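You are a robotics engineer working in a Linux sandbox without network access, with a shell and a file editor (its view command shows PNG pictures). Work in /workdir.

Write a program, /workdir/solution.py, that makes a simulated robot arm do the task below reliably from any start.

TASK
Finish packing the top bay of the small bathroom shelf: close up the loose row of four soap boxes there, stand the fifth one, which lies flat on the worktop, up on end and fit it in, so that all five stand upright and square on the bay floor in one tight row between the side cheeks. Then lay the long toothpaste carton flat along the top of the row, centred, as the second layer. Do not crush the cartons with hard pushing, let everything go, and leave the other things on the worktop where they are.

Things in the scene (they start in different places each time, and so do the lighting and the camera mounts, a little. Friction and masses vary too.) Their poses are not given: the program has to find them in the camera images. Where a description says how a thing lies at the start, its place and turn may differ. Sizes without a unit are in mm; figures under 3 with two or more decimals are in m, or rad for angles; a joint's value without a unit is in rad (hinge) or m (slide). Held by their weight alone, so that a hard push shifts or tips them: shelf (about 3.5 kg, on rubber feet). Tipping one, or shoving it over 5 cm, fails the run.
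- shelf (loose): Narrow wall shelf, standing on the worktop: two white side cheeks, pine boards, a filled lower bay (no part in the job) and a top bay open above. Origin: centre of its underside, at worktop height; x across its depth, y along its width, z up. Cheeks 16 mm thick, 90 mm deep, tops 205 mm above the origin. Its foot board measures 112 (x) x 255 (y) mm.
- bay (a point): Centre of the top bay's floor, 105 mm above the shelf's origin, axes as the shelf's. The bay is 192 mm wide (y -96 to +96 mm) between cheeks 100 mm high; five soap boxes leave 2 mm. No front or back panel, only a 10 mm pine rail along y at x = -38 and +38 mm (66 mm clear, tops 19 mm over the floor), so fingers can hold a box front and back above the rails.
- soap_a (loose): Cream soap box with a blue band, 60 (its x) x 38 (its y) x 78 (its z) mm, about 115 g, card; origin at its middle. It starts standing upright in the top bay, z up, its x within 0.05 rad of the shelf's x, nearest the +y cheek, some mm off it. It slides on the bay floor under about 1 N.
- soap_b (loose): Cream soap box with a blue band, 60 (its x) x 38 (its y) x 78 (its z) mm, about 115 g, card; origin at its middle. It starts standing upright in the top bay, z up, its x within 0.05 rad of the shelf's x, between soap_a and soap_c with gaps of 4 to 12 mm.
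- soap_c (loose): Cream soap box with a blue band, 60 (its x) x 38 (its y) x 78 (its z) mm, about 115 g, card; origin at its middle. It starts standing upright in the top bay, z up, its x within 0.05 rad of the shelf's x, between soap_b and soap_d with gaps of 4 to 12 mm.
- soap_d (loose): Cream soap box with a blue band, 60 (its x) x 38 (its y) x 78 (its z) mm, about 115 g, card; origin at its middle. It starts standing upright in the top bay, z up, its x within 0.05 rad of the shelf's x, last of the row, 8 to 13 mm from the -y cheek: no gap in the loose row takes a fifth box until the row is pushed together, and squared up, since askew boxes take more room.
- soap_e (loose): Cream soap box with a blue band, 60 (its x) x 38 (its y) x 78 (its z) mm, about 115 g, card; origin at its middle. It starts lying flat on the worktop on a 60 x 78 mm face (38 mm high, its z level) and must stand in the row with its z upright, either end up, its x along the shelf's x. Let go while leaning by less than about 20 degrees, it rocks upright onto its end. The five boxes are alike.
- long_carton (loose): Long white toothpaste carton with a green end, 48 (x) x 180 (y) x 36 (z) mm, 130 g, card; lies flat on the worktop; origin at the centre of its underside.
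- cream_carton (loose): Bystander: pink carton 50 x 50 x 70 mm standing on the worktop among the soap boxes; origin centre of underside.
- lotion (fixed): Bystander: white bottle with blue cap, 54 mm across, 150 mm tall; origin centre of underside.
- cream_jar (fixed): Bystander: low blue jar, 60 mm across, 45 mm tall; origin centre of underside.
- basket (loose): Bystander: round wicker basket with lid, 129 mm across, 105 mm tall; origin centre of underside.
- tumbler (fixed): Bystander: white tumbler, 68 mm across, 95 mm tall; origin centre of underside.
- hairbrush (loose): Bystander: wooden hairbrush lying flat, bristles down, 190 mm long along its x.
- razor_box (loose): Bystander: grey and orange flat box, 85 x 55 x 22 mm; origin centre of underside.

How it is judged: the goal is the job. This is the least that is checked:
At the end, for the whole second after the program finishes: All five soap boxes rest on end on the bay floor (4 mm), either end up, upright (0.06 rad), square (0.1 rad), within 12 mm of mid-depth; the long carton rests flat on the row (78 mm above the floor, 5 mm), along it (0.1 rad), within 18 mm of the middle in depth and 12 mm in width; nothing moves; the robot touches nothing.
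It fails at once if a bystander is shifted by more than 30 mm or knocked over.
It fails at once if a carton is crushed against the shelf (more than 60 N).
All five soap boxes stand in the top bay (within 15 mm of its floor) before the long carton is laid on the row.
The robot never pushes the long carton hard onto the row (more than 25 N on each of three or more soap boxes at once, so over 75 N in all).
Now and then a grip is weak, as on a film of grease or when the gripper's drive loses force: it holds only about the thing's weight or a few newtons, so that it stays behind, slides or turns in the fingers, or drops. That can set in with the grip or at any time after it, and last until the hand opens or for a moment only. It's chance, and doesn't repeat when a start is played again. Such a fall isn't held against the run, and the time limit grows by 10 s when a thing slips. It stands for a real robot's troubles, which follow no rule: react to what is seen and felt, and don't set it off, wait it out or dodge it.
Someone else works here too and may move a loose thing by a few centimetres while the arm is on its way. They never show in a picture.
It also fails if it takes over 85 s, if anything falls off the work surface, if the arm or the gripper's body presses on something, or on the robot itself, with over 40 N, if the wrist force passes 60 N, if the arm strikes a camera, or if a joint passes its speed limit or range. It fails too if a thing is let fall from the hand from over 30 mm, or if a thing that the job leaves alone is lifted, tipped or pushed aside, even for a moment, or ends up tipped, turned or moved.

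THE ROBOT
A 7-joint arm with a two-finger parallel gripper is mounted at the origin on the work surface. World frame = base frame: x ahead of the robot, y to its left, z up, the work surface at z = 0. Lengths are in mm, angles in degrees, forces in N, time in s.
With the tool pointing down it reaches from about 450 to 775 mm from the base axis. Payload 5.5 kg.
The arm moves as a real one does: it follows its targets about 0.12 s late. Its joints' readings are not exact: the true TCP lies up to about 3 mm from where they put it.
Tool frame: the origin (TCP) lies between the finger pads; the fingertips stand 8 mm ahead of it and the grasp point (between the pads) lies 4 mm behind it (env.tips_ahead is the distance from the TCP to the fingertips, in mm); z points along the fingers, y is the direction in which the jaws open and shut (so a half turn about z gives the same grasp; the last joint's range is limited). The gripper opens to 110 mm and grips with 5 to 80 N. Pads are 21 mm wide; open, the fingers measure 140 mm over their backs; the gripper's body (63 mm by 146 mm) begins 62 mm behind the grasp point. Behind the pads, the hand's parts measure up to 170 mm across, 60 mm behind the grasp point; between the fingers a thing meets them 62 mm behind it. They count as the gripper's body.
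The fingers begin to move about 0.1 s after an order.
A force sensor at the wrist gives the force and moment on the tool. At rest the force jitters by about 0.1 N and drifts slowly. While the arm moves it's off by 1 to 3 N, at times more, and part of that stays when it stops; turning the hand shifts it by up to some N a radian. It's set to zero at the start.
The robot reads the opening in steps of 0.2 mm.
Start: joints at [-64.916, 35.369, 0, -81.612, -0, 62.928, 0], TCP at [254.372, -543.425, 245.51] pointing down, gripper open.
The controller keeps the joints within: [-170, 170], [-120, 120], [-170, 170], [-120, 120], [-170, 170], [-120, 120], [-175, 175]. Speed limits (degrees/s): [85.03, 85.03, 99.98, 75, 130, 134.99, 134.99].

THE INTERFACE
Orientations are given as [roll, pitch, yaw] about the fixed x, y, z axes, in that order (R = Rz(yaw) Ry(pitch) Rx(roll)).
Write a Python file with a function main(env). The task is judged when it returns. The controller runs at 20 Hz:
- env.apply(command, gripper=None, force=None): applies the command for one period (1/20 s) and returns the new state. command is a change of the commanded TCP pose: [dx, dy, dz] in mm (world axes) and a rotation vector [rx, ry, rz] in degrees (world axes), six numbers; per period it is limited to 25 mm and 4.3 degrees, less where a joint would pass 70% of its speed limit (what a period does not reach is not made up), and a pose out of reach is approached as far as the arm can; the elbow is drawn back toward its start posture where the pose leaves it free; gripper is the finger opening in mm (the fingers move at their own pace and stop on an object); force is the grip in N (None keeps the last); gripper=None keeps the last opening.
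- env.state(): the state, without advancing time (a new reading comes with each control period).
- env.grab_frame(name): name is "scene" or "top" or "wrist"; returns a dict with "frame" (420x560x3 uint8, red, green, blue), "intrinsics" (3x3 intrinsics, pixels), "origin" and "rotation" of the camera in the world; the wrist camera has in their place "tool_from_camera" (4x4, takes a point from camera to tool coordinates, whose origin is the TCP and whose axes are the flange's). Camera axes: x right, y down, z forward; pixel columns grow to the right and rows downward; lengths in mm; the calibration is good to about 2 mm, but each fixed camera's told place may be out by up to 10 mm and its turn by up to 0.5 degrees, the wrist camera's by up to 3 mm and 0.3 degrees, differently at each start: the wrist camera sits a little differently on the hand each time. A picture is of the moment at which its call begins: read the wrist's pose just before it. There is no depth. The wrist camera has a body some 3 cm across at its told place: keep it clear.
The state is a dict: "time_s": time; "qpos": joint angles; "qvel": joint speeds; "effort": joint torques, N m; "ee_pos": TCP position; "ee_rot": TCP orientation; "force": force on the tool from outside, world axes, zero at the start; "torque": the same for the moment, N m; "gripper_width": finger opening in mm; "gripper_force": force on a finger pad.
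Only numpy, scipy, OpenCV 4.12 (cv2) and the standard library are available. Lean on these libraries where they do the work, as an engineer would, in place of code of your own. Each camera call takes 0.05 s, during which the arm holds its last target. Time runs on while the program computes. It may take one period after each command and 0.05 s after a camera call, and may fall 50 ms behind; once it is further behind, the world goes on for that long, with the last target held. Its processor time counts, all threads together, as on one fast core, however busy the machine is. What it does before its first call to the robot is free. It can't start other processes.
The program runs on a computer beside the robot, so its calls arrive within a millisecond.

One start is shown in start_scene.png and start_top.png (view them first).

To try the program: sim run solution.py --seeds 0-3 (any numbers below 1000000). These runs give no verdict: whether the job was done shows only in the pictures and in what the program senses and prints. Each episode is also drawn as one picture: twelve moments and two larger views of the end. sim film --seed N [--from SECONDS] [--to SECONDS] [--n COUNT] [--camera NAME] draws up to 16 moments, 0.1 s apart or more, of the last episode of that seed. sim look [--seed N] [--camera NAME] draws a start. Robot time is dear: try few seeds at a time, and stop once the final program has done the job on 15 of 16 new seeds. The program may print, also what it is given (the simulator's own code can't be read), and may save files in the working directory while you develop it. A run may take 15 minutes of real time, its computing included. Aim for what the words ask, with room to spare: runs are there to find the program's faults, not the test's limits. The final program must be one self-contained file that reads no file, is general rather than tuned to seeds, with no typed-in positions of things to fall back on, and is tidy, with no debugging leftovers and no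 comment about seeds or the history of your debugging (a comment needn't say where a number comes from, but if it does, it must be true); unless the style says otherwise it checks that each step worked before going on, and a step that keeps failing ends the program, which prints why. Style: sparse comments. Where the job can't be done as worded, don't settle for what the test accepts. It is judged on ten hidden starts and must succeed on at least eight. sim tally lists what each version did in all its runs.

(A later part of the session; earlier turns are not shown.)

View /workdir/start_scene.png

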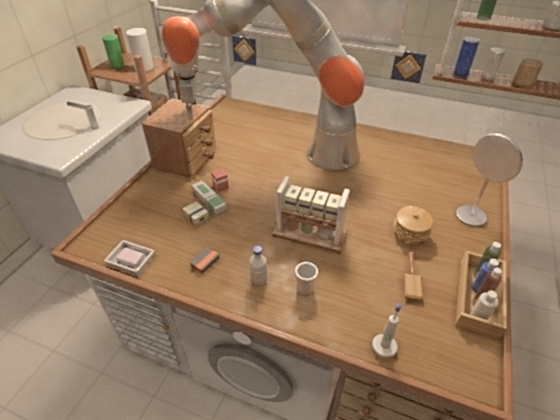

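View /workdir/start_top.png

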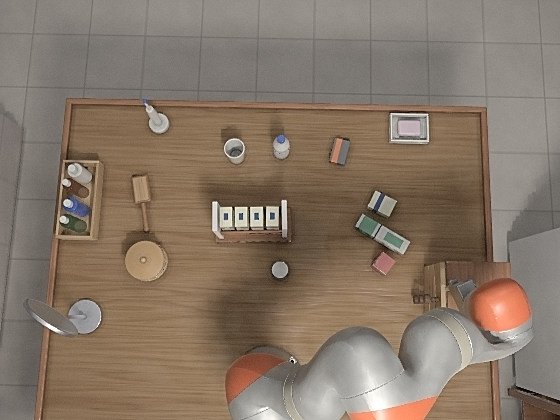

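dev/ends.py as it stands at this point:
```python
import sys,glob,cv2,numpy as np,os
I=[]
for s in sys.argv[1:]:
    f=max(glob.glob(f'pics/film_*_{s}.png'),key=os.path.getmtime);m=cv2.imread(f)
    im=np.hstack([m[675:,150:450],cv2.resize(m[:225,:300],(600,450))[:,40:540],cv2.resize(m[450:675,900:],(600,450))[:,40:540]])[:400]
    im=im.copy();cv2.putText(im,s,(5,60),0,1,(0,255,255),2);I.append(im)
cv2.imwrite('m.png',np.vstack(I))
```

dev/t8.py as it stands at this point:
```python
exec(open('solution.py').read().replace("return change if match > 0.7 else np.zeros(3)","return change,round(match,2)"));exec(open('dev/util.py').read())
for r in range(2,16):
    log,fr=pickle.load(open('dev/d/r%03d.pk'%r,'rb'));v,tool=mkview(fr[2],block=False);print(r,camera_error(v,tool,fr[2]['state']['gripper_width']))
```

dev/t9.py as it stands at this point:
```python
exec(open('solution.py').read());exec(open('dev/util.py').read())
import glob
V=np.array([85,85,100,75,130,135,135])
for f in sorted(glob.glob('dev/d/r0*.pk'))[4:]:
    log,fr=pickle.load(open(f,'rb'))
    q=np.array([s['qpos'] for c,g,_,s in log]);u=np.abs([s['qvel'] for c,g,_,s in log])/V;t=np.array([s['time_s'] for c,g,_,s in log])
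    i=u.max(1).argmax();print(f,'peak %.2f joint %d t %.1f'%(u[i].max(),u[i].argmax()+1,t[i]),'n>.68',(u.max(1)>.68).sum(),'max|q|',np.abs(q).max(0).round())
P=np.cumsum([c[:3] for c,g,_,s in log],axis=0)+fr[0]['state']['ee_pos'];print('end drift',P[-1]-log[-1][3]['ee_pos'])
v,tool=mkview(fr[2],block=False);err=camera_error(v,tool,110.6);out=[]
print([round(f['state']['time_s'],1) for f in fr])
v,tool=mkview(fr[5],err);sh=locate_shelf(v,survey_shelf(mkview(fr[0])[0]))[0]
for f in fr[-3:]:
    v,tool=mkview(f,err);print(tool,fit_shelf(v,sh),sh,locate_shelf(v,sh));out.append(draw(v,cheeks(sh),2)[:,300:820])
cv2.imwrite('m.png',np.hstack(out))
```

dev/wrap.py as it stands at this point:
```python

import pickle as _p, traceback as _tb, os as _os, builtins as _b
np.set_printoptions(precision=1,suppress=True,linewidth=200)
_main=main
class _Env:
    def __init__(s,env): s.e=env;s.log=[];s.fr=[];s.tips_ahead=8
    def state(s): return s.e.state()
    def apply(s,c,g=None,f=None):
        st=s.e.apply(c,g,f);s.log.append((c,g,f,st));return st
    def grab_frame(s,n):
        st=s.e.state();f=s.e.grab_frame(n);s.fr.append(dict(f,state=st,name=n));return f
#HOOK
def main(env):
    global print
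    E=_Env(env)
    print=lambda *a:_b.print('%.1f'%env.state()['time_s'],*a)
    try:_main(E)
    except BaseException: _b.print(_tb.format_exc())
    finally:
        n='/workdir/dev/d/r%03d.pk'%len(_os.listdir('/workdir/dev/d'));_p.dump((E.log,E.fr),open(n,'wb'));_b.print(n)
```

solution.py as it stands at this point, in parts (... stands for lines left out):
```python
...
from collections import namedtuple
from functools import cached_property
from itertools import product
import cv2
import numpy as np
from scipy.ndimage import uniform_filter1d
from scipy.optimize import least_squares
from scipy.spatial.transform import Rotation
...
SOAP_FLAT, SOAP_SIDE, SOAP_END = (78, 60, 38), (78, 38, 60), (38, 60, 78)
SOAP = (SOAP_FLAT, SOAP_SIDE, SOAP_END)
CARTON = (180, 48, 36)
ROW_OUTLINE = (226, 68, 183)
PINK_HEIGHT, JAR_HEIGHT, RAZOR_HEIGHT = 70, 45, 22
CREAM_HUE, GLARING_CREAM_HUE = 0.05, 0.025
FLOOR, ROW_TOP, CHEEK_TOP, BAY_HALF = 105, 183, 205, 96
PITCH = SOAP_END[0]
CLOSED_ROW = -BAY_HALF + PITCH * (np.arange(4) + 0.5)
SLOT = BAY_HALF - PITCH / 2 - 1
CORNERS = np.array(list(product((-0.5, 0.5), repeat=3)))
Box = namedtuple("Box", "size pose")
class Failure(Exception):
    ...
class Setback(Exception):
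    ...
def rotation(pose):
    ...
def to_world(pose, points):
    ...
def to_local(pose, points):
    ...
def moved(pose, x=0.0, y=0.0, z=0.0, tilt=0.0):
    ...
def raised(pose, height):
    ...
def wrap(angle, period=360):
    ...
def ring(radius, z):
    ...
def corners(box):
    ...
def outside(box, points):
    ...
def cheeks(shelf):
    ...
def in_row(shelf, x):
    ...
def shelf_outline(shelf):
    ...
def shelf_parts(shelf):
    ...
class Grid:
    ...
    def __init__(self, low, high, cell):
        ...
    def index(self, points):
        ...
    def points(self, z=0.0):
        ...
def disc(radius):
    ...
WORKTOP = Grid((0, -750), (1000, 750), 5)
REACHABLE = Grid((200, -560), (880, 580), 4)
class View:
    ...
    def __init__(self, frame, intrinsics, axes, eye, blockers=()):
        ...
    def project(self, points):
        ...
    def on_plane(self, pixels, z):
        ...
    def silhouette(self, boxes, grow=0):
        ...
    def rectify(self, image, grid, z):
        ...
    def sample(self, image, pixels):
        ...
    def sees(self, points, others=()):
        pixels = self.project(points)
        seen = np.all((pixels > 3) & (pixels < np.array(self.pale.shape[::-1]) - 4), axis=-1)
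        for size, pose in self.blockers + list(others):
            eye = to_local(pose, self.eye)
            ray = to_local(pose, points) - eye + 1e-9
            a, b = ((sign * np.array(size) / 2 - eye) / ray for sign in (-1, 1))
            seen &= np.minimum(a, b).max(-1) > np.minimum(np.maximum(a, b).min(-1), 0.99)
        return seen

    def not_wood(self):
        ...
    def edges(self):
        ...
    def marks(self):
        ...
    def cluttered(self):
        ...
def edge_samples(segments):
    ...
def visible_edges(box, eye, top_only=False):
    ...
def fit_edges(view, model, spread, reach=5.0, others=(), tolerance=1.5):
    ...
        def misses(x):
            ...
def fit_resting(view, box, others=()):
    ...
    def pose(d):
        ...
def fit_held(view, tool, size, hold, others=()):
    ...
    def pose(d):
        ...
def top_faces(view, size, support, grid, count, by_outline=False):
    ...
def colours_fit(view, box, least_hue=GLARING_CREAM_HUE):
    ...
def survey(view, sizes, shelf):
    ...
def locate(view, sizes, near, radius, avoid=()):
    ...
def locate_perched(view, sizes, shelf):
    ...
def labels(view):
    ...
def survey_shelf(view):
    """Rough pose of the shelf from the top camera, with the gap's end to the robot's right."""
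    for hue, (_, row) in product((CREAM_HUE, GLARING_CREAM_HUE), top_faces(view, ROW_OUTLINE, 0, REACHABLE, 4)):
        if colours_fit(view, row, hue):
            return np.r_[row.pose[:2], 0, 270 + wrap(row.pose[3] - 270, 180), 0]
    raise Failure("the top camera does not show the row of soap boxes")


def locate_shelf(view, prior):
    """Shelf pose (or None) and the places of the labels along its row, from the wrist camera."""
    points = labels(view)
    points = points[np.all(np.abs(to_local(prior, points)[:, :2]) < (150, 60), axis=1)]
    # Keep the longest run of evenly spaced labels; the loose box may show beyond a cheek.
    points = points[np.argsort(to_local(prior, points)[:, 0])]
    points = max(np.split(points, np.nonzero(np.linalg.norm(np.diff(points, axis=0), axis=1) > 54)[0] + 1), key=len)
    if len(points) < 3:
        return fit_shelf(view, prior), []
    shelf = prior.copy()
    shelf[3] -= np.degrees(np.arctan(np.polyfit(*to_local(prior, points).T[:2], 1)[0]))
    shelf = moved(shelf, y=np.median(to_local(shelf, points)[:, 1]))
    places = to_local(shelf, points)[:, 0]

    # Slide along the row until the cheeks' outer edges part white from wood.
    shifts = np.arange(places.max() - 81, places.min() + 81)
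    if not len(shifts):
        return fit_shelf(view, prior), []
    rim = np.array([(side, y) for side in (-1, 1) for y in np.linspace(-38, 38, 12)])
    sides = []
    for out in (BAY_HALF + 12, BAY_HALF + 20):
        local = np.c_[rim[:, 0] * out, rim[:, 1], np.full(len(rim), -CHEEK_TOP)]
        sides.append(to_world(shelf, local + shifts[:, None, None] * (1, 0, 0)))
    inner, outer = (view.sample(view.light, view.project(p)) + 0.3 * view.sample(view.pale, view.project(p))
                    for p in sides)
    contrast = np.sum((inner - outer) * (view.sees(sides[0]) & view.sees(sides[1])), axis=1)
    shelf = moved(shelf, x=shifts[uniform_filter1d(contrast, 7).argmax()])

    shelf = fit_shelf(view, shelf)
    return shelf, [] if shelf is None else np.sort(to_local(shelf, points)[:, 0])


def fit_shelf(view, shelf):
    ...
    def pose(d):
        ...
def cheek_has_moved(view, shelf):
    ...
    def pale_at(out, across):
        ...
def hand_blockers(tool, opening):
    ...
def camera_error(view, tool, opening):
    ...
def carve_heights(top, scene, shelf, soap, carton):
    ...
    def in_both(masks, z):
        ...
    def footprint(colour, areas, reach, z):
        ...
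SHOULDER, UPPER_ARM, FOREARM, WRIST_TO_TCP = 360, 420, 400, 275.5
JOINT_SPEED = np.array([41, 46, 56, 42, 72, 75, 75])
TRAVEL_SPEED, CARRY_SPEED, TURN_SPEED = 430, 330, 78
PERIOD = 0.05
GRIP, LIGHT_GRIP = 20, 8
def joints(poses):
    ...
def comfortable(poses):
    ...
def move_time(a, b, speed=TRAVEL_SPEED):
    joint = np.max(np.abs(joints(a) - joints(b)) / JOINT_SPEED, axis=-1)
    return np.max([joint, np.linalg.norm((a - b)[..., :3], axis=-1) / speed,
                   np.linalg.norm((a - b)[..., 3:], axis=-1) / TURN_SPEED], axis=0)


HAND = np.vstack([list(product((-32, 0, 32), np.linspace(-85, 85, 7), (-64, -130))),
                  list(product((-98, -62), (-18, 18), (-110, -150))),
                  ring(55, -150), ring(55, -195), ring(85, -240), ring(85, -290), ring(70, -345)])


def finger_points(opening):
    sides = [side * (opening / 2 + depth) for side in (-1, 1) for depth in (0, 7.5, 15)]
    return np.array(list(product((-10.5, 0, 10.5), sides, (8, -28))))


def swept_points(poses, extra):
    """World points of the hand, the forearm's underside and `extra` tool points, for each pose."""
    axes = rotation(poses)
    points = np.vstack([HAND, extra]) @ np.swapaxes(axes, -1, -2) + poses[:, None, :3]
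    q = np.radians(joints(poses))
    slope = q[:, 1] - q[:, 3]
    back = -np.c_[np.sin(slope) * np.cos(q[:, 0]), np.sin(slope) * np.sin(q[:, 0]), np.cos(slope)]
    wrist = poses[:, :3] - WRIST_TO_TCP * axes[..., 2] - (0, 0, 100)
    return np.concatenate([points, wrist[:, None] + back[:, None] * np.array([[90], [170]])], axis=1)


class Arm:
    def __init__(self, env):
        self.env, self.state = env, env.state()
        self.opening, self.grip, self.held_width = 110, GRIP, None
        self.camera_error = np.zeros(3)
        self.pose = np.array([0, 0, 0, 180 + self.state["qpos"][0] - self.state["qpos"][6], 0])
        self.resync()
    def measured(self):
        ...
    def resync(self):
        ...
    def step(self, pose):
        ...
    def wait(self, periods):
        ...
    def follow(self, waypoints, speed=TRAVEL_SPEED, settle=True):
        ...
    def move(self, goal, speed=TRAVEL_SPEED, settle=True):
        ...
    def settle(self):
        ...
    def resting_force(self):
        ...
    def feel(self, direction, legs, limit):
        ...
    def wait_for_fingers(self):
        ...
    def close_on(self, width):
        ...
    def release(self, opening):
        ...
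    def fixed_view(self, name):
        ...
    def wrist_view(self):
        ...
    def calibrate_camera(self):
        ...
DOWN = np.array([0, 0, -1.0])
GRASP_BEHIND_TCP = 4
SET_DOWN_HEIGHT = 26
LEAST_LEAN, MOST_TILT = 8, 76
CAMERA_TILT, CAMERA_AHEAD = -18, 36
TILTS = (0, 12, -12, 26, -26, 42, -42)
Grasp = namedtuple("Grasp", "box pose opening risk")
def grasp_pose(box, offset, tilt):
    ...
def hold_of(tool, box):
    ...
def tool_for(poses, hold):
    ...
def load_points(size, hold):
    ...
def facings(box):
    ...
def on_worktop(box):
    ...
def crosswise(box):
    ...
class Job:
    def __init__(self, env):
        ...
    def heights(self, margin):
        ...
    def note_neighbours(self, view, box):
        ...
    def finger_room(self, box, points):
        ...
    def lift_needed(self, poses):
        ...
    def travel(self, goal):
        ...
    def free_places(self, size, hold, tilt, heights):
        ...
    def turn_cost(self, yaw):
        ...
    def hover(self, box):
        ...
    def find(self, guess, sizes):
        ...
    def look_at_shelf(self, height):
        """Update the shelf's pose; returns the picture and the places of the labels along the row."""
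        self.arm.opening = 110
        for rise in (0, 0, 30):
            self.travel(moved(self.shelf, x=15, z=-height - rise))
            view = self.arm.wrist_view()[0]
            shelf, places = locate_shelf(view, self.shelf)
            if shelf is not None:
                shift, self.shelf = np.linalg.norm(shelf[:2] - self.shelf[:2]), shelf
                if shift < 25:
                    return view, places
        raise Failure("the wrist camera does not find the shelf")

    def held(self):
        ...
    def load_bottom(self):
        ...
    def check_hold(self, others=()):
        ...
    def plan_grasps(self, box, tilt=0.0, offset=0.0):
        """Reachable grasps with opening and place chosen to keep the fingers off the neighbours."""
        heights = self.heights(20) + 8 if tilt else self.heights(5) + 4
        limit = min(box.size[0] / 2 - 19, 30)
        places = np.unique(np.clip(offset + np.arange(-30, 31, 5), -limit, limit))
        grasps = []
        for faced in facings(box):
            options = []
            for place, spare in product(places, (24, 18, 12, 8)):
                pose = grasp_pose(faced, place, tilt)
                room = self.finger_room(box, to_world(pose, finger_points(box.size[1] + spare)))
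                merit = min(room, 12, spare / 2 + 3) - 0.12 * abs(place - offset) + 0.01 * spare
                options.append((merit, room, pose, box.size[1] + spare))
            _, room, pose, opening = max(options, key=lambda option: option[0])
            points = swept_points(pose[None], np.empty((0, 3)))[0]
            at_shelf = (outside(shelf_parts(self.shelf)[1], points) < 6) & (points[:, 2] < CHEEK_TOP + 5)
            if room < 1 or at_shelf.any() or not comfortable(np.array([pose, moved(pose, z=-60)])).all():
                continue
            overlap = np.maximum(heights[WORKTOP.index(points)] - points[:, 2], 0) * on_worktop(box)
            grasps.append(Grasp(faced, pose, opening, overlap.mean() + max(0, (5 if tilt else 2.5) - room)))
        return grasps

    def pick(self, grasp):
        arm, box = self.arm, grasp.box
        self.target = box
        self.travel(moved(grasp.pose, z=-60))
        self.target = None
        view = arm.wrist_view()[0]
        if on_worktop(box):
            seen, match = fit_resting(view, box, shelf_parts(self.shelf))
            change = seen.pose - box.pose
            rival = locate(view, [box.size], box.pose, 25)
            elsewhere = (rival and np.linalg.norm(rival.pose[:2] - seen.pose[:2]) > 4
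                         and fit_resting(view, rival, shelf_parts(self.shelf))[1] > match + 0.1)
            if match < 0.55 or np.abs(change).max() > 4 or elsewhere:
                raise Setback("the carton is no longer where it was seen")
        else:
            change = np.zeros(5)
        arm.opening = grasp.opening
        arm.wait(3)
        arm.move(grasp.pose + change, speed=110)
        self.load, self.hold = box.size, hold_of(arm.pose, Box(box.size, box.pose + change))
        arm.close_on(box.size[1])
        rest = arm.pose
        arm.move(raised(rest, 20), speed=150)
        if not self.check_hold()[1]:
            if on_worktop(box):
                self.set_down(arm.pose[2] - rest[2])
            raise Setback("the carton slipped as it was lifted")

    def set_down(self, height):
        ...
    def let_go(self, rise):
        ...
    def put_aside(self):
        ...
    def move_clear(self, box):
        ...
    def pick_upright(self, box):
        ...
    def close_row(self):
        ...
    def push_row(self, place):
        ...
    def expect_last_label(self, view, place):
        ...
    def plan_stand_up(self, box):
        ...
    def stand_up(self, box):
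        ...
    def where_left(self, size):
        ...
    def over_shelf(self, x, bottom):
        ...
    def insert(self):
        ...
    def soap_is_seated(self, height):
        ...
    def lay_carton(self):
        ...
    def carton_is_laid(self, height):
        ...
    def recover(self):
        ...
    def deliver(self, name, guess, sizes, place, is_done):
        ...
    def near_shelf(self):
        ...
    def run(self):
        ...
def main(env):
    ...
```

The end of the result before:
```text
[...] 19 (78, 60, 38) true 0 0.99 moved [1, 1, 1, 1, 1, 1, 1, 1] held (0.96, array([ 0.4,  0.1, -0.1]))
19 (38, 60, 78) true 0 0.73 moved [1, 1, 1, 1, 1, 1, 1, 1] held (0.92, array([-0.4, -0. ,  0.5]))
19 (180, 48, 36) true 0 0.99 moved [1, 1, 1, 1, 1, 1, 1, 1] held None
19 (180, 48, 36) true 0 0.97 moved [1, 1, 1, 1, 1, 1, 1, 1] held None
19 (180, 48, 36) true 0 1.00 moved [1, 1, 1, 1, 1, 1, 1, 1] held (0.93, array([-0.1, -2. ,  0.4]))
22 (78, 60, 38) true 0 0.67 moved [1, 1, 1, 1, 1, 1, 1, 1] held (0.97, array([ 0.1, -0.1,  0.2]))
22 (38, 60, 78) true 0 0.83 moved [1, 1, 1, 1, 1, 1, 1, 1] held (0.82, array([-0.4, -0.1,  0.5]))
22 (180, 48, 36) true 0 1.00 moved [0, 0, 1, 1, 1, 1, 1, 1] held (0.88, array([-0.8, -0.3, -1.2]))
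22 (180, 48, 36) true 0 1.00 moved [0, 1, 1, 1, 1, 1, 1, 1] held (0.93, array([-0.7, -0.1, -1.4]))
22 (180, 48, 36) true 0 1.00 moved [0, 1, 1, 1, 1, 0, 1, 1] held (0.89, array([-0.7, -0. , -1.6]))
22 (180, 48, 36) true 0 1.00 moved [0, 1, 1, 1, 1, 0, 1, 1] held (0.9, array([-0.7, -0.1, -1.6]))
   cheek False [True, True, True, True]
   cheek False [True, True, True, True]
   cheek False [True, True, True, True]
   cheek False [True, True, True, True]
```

```bash
cd /workdir && python3 - <<'E'
s=open('solution.py').read()
def rep(a,b):
    global s
    assert s.count(a)==1,a
    s=s.replace(a,b)
rep("seen &= np.minimum(a, b).max(-1) > np.minimum","seen &= np.minimum(a, b).max(-1).clip(0) > np.minimum")
rep("if match < 0.55 or np.abs(change).max() > 4 or elsewhere","if match < 0.5 or np.abs(change).max() > 4 or elsewhere")
open('solution.py','w').write(s)
E
sed -i 's/match < 0.55/match < 0.5/' dev/t21.py; python3 dev/t21.py | grep -E "^(22|13)"; sim run solution.py --seeds 301
```

```text
13 (78, 60, 38) true 0 0.85 moved [1, 1, 1, 1, 1, 1, 1, 1] held (0.87, array([0.5, 0.5, 0.7]))
13 (38, 60, 78) true 0 0.85 moved [1, 1, 1, 1, 1, 1, 1, 1] held (0.77, array([ 0.5,  0.5, -0.1]))
13 (180, 48, 36) true 0 0.98 moved [0, 1, 1, 1, 1, 1, 1, 1] held (0.93, array([-1.2, -1.2, -0.8]))
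22 (78, 60, 38) true 0 0.87 moved [1, 1, 1, 1, 1, 1, 1, 1] held (0.97, array([ 0.1, -0.1,  0.2]))
22 (38, 60, 78) true 0 0.83 moved [1, 1, 1, 1, 1, 1, 1, 1] held (0.82, array([-0.4, -0.1,  0.5]))
22 (180, 48, 36) true 0 1.00 moved [0, 0, 1, 1, 1, 1, 1, 1] held (0.88, array([-0.8, -0.3, -1.2]))
22 (180, 48, 36) true 0 1.00 moved [0, 1, 1, 1, 1, 1, 1, 1] held (0.93, array([-0.7, -0.1, -1.4]))
22 (180, 48, 36) true 0 1.00 moved [0, 1, 1, 1, 1, 0, 1, 1] held (0.89, array([-0.7, -0. , -1.6]))
22 (180, 48, 36) true 0 1.00 moved [0, 1, 1, 1, 1, 0, 1, 1] held (0.9, array([-0.7, -0.1, -1.6]))
seed 301: ran (53.81 s, 1.26 s of it while the program computed)
  peaks (forces smoothed over 0.04 s; joint_speed as a share of its limit): {'wrist_N': 17.39, 'joint_speed': 0.56}; upsets: ['soap_e was moved 23 mm at 10.4 s']
  printed:
    soap box: the carton slipped as it was lifted
    soap box: seated, row at [-78.1 -39.9  -1.5  36.2  75.7] mm
    long carton: off centre by 0.8 mm along and -1.8 mm across, turned 1.1 degrees
    done: five soap boxes in the row, the long carton on top
seed 301 drawn, picture: /workdir/pics/film_42_301.png
1 run
```

```bash
cd /workdir && sim run solution.py --seeds 400-403 && python3 dev/ends.py 400 401 402 403
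```

View /workdir/m.png

```text
seed 400: ran (44.29 s, 0.79 s of it while the program computed)
  peaks (forces smoothed over 0.04 s; joint_speed as a share of its limit): {'wrist_N': 13.14, 'joint_speed': 0.63}
  printed:
    soap box: seated, row at [-77.8 -40.   -1.7  36.8  76.3] mm
    long carton: off centre by 0.9 mm along and -0.4 mm across, turned -0.2 degrees
    done: five soap boxes in the row, the long carton on top
seed 401: ran (47.1 s, 0.8 s of it while the program computed)
  peaks (forces smoothed over 0.04 s; joint_speed as a share of its limit): {'wrist_N': 15.64, 'joint_speed': 0.59}; upsets: ['soap_e was moved 19 mm at 10.8 s']
  printed:
    soap box: seated, row at [-79.4 -41.2  -3.   34.9  74.8] mm
    long carton: off centre by -0.9 mm along and 0.0 mm across, turned -0.1 degrees
    done: five soap boxes in the row, the long carton on top
seed 402: ran (46.08 s, 0.78 s of it while the program computed)
  peaks (forces smoothed over 0.04 s; joint_speed as a share of its limit): {'wrist_N': 15.63, 'joint_speed': 0.67}; upsets: ['soap_e was moved 20 mm at 0.9 s']
  printed:
    soap box: seated, row at [-76.5 -38.   -0.2  38.   77.4] mm
    long carton: off centre by -0.6 mm along and -0.5 mm across, turned 0.1 degrees
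    done: five soap boxes in the row, the long carton on top
seed 403: stopped at 18.94 s: the arm or the gripper's body pressed on something with over 40 N (arm wrist1 on shelf_c1) (18.94 s, 0.7 s of it while the program computed)
  peaks (forces smoothed over 0.04 s; joint_speed as a share of its limit): {'wrist_N': 11.36, 'joint_speed': 0.56}; upsets: ['soap_e was moved 28 mm at 9.9 s']
seed 400 drawn, picture: /workdir/pics/film_46_400.png
seed 401 drawn, picture: /workdir/pics/film_46_401.png
seed 402 drawn, picture: /workdir/pics/film_46_402.png
seed 403 drawn, picture: /workdir/pics/film_46_403.png
4 run
```

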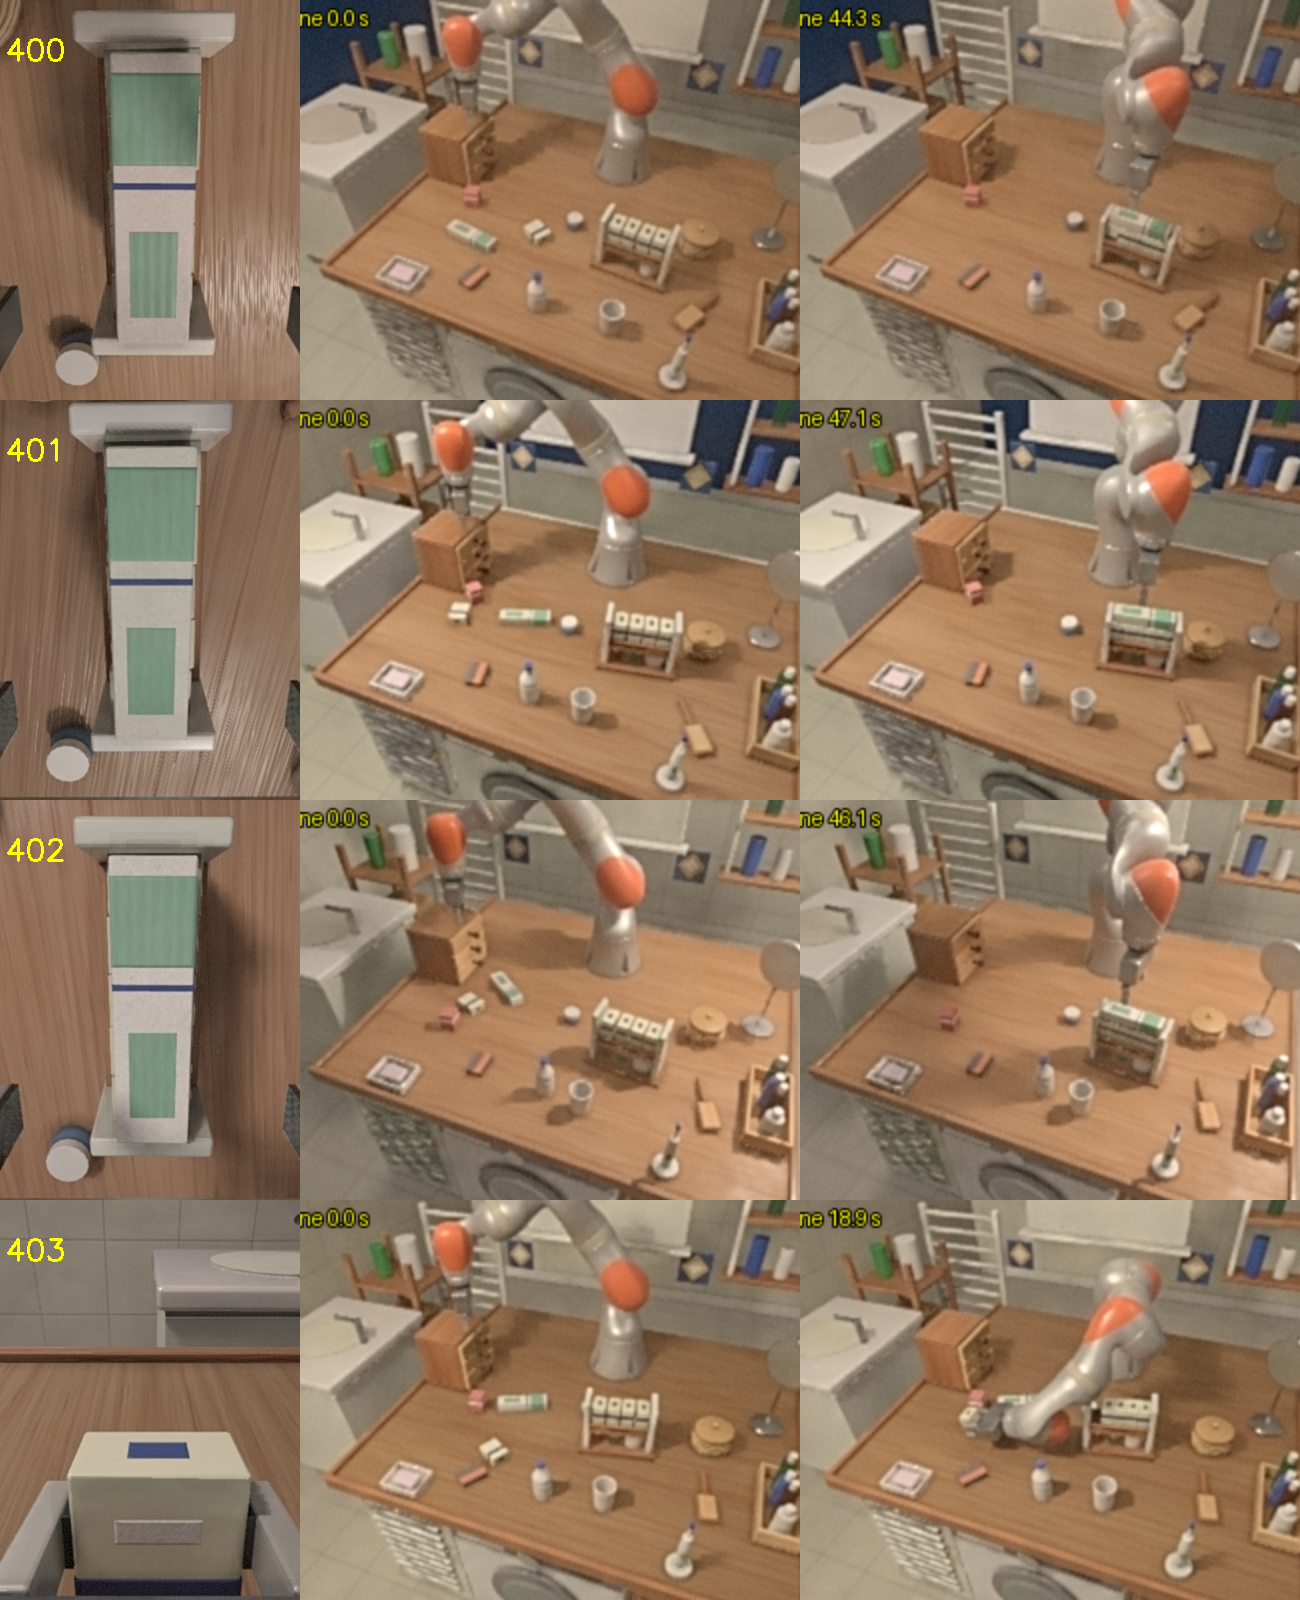

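```bash
cd /workdir && sim film --seed 403 --from 17.5 --to 18.94 --n 4 --camera top; cp pics/part_*403.png m2.png; ls -t pics | head -2; cat dev/kin.py | head -40
```

View /workdir/pics/film_46_403.png

View /workdir/m2.png

```text
picture: /workdir/pics/part_2_403.png
part_2_403.png
film_46_403.png
import cv2,numpy as np,pickle
from scipy.spatial.transform import Rotation as Ro
log,fr=pickle.load(open('dev/d/probe.pk','rb'))
I=[f['frame'][...,::-1] for f in fr[3:]]
z=lambda i,x,y,w=280,h=210,k=3:cv2.resize(I[i][y:y+h,x:x+w],None,fx=k,fy=k,interpolation=cv2.INTER_CUBIC)
cv2.imwrite('m.png',np.vstack([np.hstack([z(5,110,100),z(8,90,130)]),np.hstack([z(3,260,100),z(4,280,170)])]))
from scipy.optimize import least_squares
def fk(q,L):
    R=np.eye(3);p=np.zeros(3)
    for a,ax,l in zip(q,[(0,0,1),(0,1,0),(0,0,1),(0,-1,0),(0,0,1),(0,1,0),(0,0,1)],[0,L[0],0,L[1],0,L[2],0]):
        p=p+R[:,2]*l; R=R@Ro.from_rotvec(np.array(ax)*a,degrees=True).as_matrix()
    return p+R[:,2]*L[3],R
S=[s for c,s in log[::10]]
r=least_squares(lambda L:np.concatenate([fk(s['qpos'],L)[0]-s['ee_pos'] for s in S]),[360,420,400,250]);print(r.x,np.abs(r.fun).max())
for s in S[::10]: print((Ro.from_matrix(fk(s['qpos'],r.x)[1]).inv()*Ro.from_euler('xyz',s['ee_rot'],degrees=True)).as_rotvec(degrees=True))
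np.set_printoptions(precision=2,suppress=True,linewidth=200)
p=fr[0]['state']['ee_pos'].copy()
for c,s in log[:105]:
    p=p+c[:3];print(s['time_s'],p-s['ee_pos'],c[:3],s['qpos'][2],s['force'],s['torque'],s['gripper_width'])
```

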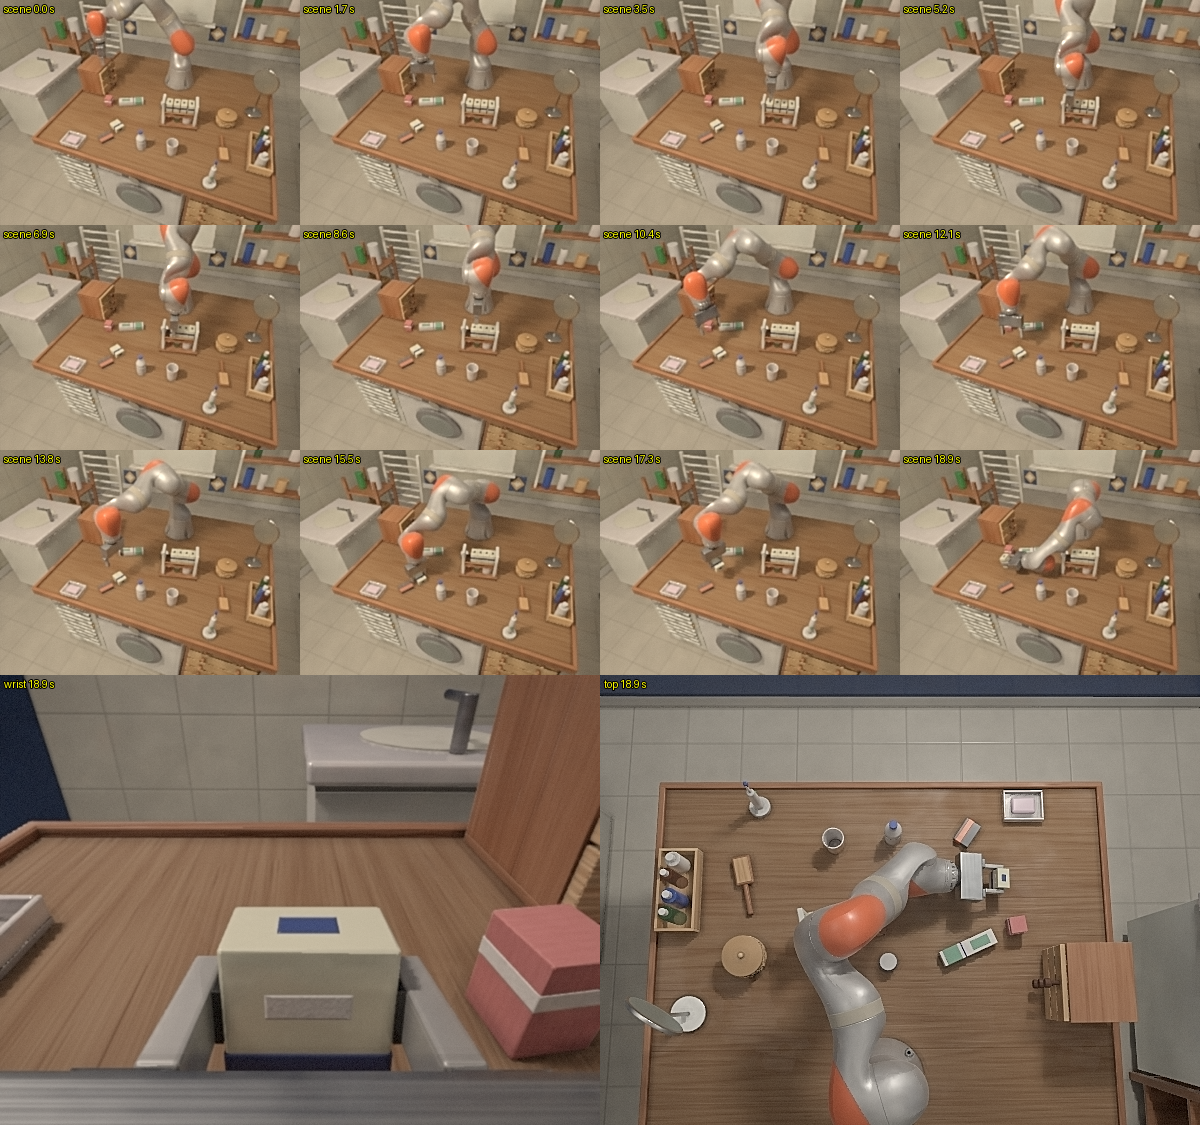

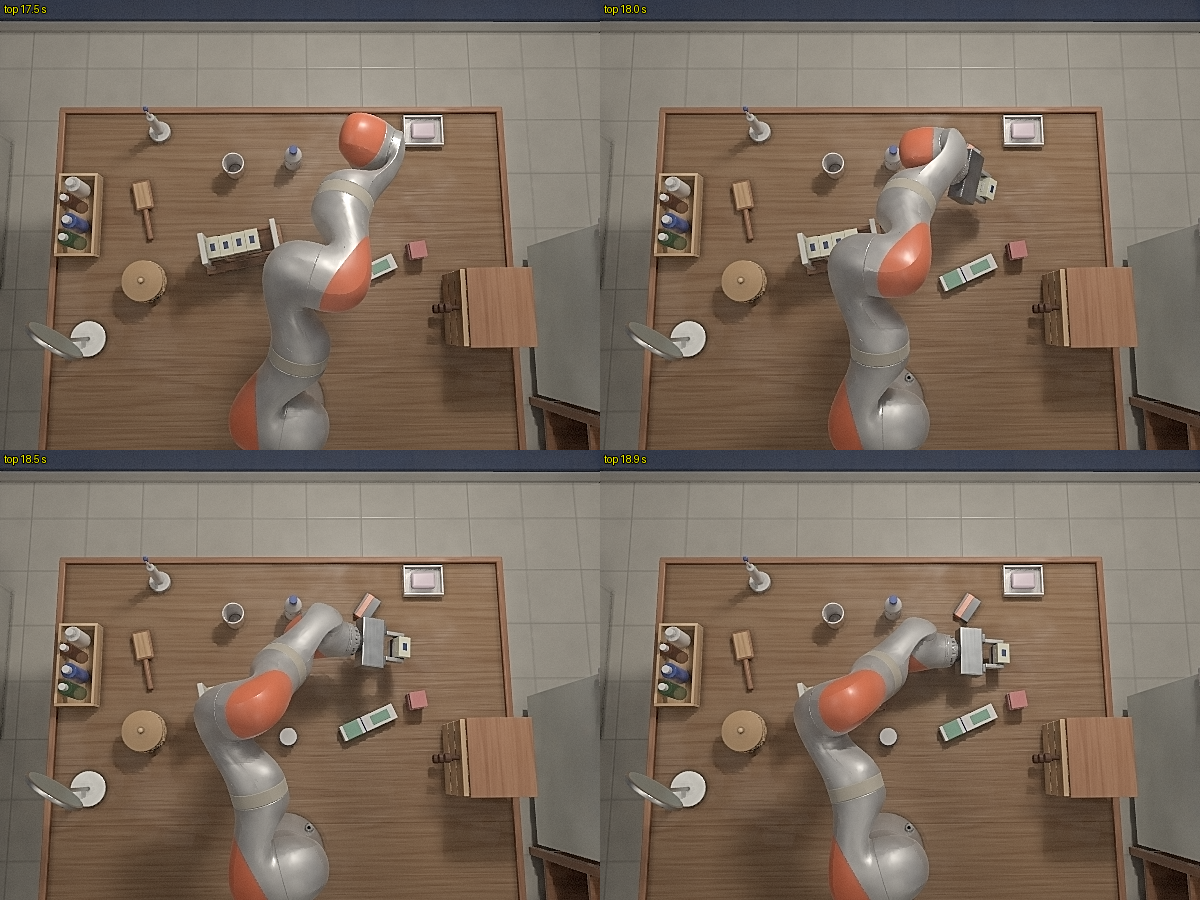

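```bash
cd /workdir && cat > dev/t22.py <<'E'
exec(open('solution.py').read());exec(open('dev/util.py').read())
import glob
Ro=Rotation
def fk(q):
    R=np.eye(3);p=np.zeros(3);P=[]
    for a,ax,l in zip(q,[(0,0,1),(0,1,0),(0,0,1),(0,-1,0),(0,0,1),(0,1,0),(0,0,1)],[0,360,0,420,0,400,0]):
        p=p+R[:,2]*l; R=R@Ro.from_rotvec(np.array(ax)*a,degrees=True).as_matrix();P.append(p)
    return P[1],P[3],P[5],R
D=[]
for p in sorted(glob.glob('dev/d/r0*.pk')):
    log,fr=pickle.load(open(p,'rb'));rows=[]
    for c,g,f,s in log[::2]:
        S,E,W,R=fk(s['qpos']);b=np.arctan2(W[1],W[0]);lat=np.array([-np.sin(b),np.cos(b),0])
        rows.append([s['time_s'],E@lat,R[:,2]@lat,W[2],np.hypot(*W[:2]),*s['qpos']])
    rows=np.array(rows);D.append(rows)
    k=np.abs(rows[:,1]).argmax();low=rows[:,3].argmin()
    print(p[-7:-3],'max',rows[k].round(1),'| lowest',rows[low,:5].round(2))
D=np.vstack(D);im=np.full((600,1200,3),255,np.uint8)
for r in D:
    col=(0,0,255) if r[3]<230 else (200,150,0)
    cv2.circle(im,(int(300+280*r[2]),int(300-r[1])),1,col,-1)
    cv2.circle(im,(int(900+2*r[9]),int(300-r[1])),1,col,-1)
for y in range(0,600,100):cv2.line(im,(0,y),(1200,y),(200,200,200))
cv2.imwrite('m.png',im)
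E
python3 dev/t22.py
```

View /workdir/m.png

```text
r001 max [  2.7 -73.1   0.  574.2 581.    1.4  32.5  28.4 -82.  -15.8  69.5 -45. ] | lowest [  4.94 -37.51   0.   428.51 544.93]
r002 max [ 15.1 143.8  -0.8 230.7 638.4  21.1  71.7 -36.6 -74.8 -18.1  61.9 -58.1] | lowest [ 16.36 125.72  -0.81 188.34 652.42]
r003 max [  3.  -78.    0.  574.4 610.5   8.1  36.6  29.4 -75.8 -17.9  72.1 -58.4] | lowest [  5.37 -37.41   0.   428.5  605.89]
r004 max [  17.1 -151.4    0.6  290.   552.   -46.1   58.2   36.   -94.6   15.6   38.5 -108.5] | lowest [ 14.01  64.97  -0.54 224.76 694.7 ]
r005 max [  20.  -113.8    0.8  192.4  520.5  -38.9   64.4   23.2  -96.4   89.2   36.    23.3] | lowest [  19.64 -111.59    0.78  189.59  520.67]
r006 max [  17.1 -130.8    0.6  290.4  599.3  -44.1   60.5   32.5  -85.3   12.3   52.3 -115.8] | lowest [ 14.08  64.97  -0.54 224.76 694.73]
r007 max [  20.7 -207.     0.9  192.5  455.2  -27.8   68.8   39.1 -107.5   50.2   30.5   33.2] | lowest [  20.42 -206.87    0.87  192.28  455.23]
r008 max [  26.5 -160.3    0.8  220.5  617.1  -49.1   72.3   39.   -79.    18.    62.8 -124.6] | lowest [  28.08 -136.06    0.8   189.56  618.28]
r009 max [  26.9 -196.3    0.4  331.7  546.4  -46.9   58.7   48.8  -96.3  -29.    39.7  -65.9] | lowest [ 33.77 -35.79   0.59 189.21 690.96]
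r010 max [  16.5 -103.6    0.7  250.8  663.4  -46.4   68.9   27.8  -69.9   17.9   73.9 -129.4] | lowest [ 18.13 -88.91   0.69 206.39 677.99]
r011 max [  20.2 -205.2    0.8  211.4  524.6  -53.3   70.5   43.2  -96.7   34.2   28.6   54.5] | lowest [  20.85 -204.27    0.82  206.    524.75]
r012 max [  16.4 -103.5    0.7  258.6  657.6  -46.7   67.5   27.5  -71.5   17.6   72.1 -128.8] | lowest [ 18.11 -88.56   0.69 206.48 678.01]
r013 max [ 22.  131.8  -0.6 289.8 587.   18.   59.5 -32.3 -87.8 -18.5  42.2 -71.1] | lowest [ 19.3  -77.45   0.62 224.76 514.12]
r014 max [ 16.  147.2  -0.8 238.3 618.9  21.9  69.2 -36.2 -79.5 -18.6  60.8 -56.4] | lowest [ 17.75 125.81  -0.77 205.2  622.47]
r015 max [  17.1 -130.5    0.6  290.4  599.3  -44.1   60.5   32.5  -85.3   12.4   52.3 -115.9] | lowest [ 14.01  64.97  -0.54 224.76 694.72]
r016 max [ 21.2 143.8  -0.8 236.4 619.   21.4  69.1 -35.3 -79.4 -19.6  61.  -55.7] | lowest [ 22.79 124.84  -0.77 205.17 622.46]
r017 max [ 16.3  80.9  -0.7 243.1 661.9  26.6  68.1 -21.4 -69.9 -24.1  75.8 -46. ] | lowest [ 18.92  78.34  -0.69 205.15 666.9 ]
r018 max [   2.5  -59.7    0.   573.   477.   -19.4   19.4   31.3 -100.9  -11.2   62.8  -57.6] | lowest [ 19.3  -38.21   0.58 205.82 740.46]
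r019 max [  15.8 -100.     0.7  243.   688.1  -50.4   72.4   28.8  -63.3   17.3   77.5 -127.8] | lowest [ 17.53 -85.17   0.69 205.22 692.43]
r020 max [  2.8 -67.    0.  573.1 654.8   2.5  42.   25.3 -65.8 -17.2  75.7 -52.2] | lowest [  5.09 -32.29  -0.   428.49 641.11]
r021 max [  2.8 -73.4   0.  573.  647.7 -13.2  41.4  27.6 -67.5 -18.4  75.2 -84. ] | lowest [  0.48  -0.02   0.   521.02 599.58]
r022 max [ 13.7 113.3  -0.7 269.4 652.2   3.3  66.5 -30.1 -73.2 -22.   41.7 -78.4] | lowest [ 15.12 107.31  -0.65 224.76 659.34]
```

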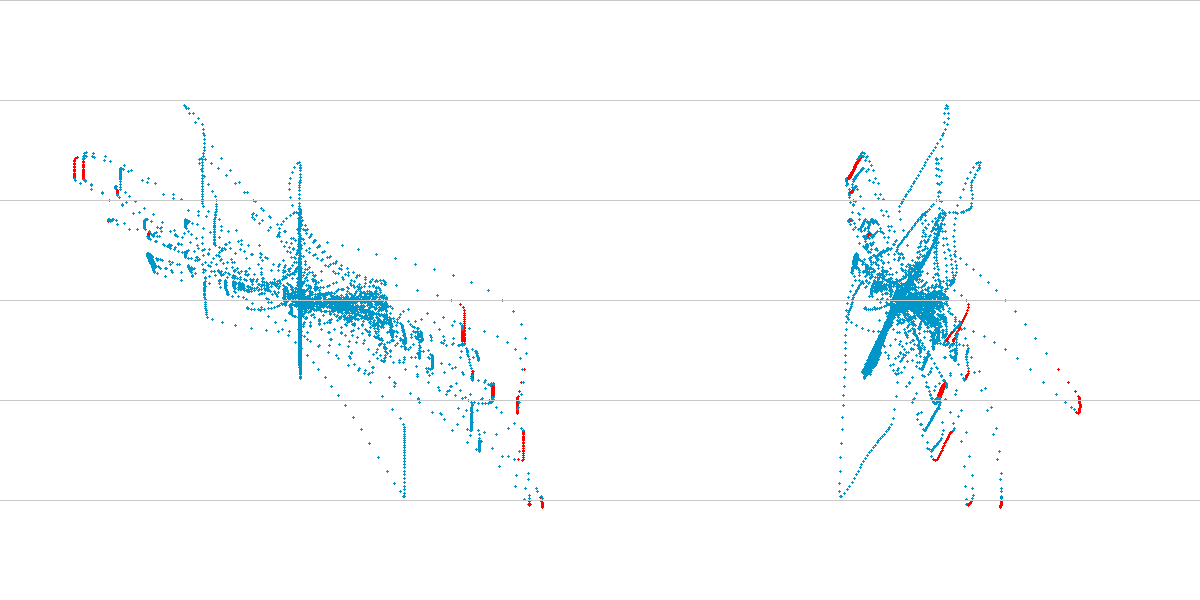

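```bash
cd /workdir && cp solution.py dev/before_fan.py && python3 - <<'E'
s=open('solution.py').read()
a=s.index('def swept_points');b=s.index('class Arm:')
s=s[:a]+'''def forearm_points(poses):
    """The underside of the wrist and forearm, over the range through which the elbow may swing."""
    pointing, q = rotation(poses)[..., 2], np.radians(joints(poses))
    wrist = poses[:, :3] - WRIST_TO_TCP * pointing
    slope = q[:, 1] - q[:, 3]
    back = -np.c_[np.sin(slope) * np.cos(q[:, 0]), np.sin(slope) * np.sin(q[:, 0]), np.cos(slope)]
    hinge = wrist - (0, 0, SHOULDER)
    hinge /= np.linalg.norm(hinge, axis=1, keepdims=True)
    # The controller lets the elbow drift away from the side to which the hand points.
    sideways = pointing[:, 1:2] * np.cos(q[:, :1]) - pointing[:, :1] * np.sin(q[:, :1])
    points = [wrist[:, None] + 100 * BOWL]
    for spread in (-1, 0, 1):
        swung = Rotation.from_rotvec(hinge * ELBOW_SWING * (sideways + spread), degrees=True).apply(back)
        points += [(wrist + along * swung)[:, None] + radius * BOWL for along, radius in FOREARM_BALLS]
    return np.concatenate(points, axis=1)


def swept_points(poses, extra):
    """World points of the hand, `extra` tool points and the forearm, for each pose."""
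    points = np.vstack([HAND, extra]) @ np.swapaxes(rotation(poses), -1, -2) + poses[:, None, :3]
    return np.concatenate([points, forearm_points(poses)], axis=1)


'''+s[b:]
def rep(a,b):
    global s
    assert s.count(a)==1,a
    s=s.replace(a,b)
rep('''ring(85, -290), ring(70, -345)])
''','''ring(85, -290), ring(70, -345)])
BOWL = np.vstack([ring(0.95, -0.3), ring(0.55, -0.85), (0, 0, -1)])
FOREARM_BALLS = ((80, 95), (160, 85), (240, 80))
ELBOW_SWING = 27
''')
rep("overlap.mean() + max(","overlap.sum() / 100 + max(")
open('solution.py','w').write(s)
E
(cat dev/before_fan.py dev/wrap.py; cat <<'E'

def _p2(self,grasp): raise Failure('cut short')
Job.pick=_p2
E
) > dev/dev.py; sim run dev/dev.py --seeds 403 | tail -4
cat > dev/t23.py <<'E'
import glob,sys
def env_of(fr):
    class E:
        k=0
        def state(s): return fr[0]['state']
        def grab_frame(s,n): s.k+=1;return fr[s.k-1]
    return E()
V={}
for n,f in (('old','dev/before_fan.py'),('new','solution.py')):
    V[n]={};exec(open(f).read(),V[n]);exec(open('dev/util.py').read(),V[n])
import numpy as np,pickle,time
np.set_printoptions(precision=0,suppress=True)
for r in (2,5,6,7,8,9,11,13,17,18,19,22,23):
    log,fr=pickle.load(open('dev/d/r%03d.pk'%r,'rb'))
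    for n,g in V.items():
        J=g['Job'](env_of(fr));err=J.arm.camera_error
        J.shelf=g['locate_shelf'](g['mkview'](fr[3],err)[0],J.shelf)[0]
        for f in fr[3:]:
            if f['name']!='wrist':continue
            v,t=g['mkview'](f,err)
            if abs(t[4]+18)<1: box=g['locate'](v,g['SOAP'],t,100);last=v,t
            if abs(t[4]+18)<1 and box: break
        J.note_neighbours(v,box);t[3]=J.shelf[3]+g['wrap'](t[3]-J.shelf[3]);J.arm.pose=t
        t0=time.process_time();gr,pl=J.plan_stand_up(box);dt=time.process_time()-t0
        if gr is None: print(r,n,'NONE');continue
        P=V['new']['forearm_points'](pl[None])[0];h=J.heights(0)[g['WORKTOP'].index(P)]
        print(r,n,'%.2fs'%dt,'grasp',gr.pose,'risk %.1f'%gr.risk,'place',pl,'forearm clear %.0f'%np.min(np.where(h>0,P[:,2]-h,999)))
E
python3 dev/t23.py
cat >> dev/t22.py <<'E'
sw=[]
for r in D[D[:,3]<340]:
    S,E,W,R=fk(r[5:]);u=(W-S)/np.linalg.norm(W-S);e=E-S-((E-S)@u)*u
    sw.append(np.degrees(np.arcsin(-r[1]/np.linalg.norm(e)))-27*r[2])
print('swing minus centre',np.percentile(sw,[0,1,50,99,100]))
E
python3 dev/t22.py | tail -1
```

```text
    11.0 stopped: cut short
    /workdir/dev/d/r023.pk
seed 403 drawn, picture: /workdir/pics/film_47_403.png
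1 run
2 old 0.13s grasp [ 461. -232.   19.  263.  -26.] risk 0.0 place [ 540. -211.   51.  249.   56.] forearm clear 24
2 new 0.15s grasp [ 461. -232.   19.  263.  -26.] risk 0.0 place [ 510. -241.   51.  245.   56.] forearm clear 73
5 old 0.13s grasp [ 397. -157.   19.  264.  -26.] risk 0.0 place [600. -31.  51. 252.  56.] forearm clear 14
5 new 0.19s grasp [ 397. -157.   19.  264.  -26.] risk 0.0 place [630.  91.  51.  83.  56.] forearm clear 185
6 old 0.13s grasp [ 506. -333.   20.  215.   42.] risk 0.0 place [570. -60.  51. 264. -40.] forearm clear 212
6 new 0.14s grasp [ 506. -333.   20.  215.   42.] risk 0.0 place [570. -60.  51. 264. -40.] forearm clear 212
7 old 0.14s grasp [ 602. -289.   19.  217.  -26.] risk 0.0 place [510. 119.  51. 253.  56.] forearm clear 9
7 new 0.22s grasp [ 618. -277.   19.   37.  -26.] risk 0.0 place [510. 211.  51.  82.  56.] forearm clear 84
8 old 0.14s grasp [ 599. -214.   19.  226.  -26.] risk 0.0 place [ 509. -151.   51.  224.   56.] forearm clear 68
8 new 0.16s grasp [ 599. -213.   20.  226.  -42.] risk 0.0 place [ 600. -120.   51.  244.   40.] forearm clear 69
9 old 0.15s grasp [ 399. -214.   19.  260.  -26.] risk 0.0 place [ 390. -301.   51.  247.   56.] forearm clear 11
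9 new 0.16s grasp [ 399. -214.   19.  260.  -26.] risk 0.0 place [ 390. -301.   51.  247.   56.] forearm clear 11
11 old 0.18s grasp [ 447. -337.   19.   26.  -26.] risk 0.0 place [601.   1.  51.  60.  56.] forearm clear 136
11 new 0.21s grasp [ 447. -337.   19.   26.  -26.] risk 0.0 place [601.   1.  51.  60.  56.] forearm clear 136
13 old 0.14s grasp [ 455. -140.   20.  255.  -42.] risk 0.0 place [ 570. -150.   51.  270.   40.] forearm clear 208
13 new 0.15s grasp [ 455. -140.   20.  255.  -42.] risk 0.0 place [ 600. -180.   51.  268.   40.] forearm clear 208
17 old 0.13s grasp [ 626. -299.   19.  241.  -26.] risk 0.0 place [ 540. -121.   51.  257.   56.] forearm clear 22
17 new 0.13s grasp [ 626. -299.   19.  241.  -26.] risk 0.0 place [510. -91.  51. 245.  56.] forearm clear 29
18 old 0.17s grasp [ 445. -195.   19.  245.  -26.] risk 0.0 place [479. 360.  51. 157.  56.] forearm clear 34
18 new 0.22s grasp [ 445. -195.   19.  245.  -26.] risk 0.0 place [ 451. -209.   51.   35.   56.] forearm clear 999
19 old 0.14s grasp [ 603. -344.   19.  229.   26.] risk 0.0 place [ 570. -179.   51.  267.  -56.] forearm clear 109
19 new 0.14s grasp [ 603. -344.   19.  229.   26.] risk 0.0 place [ 570. -179.   51.  267.  -56.] forearm clear 109
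22 old 0.13s grasp [ 617. -379.   20.  266.   42.] risk 0.0 place [ 570. -150.   51.  285.  -40.] forearm clear 205
22 new 0.14s grasp [ 617. -379.   20.  266.   42.] risk 0.0 place [ 570. -150.   51.  285.  -40.] forearm clear 205
23 old 0.13s grasp [ 672. -235.   19.   60.    0.] risk 1.2 place [ 600. -363.   54.   89.  -76.] forearm clear -62
23 new NONE
swing minus centre [-33.7  -21.88  -1.23  19.86  29.97]
```

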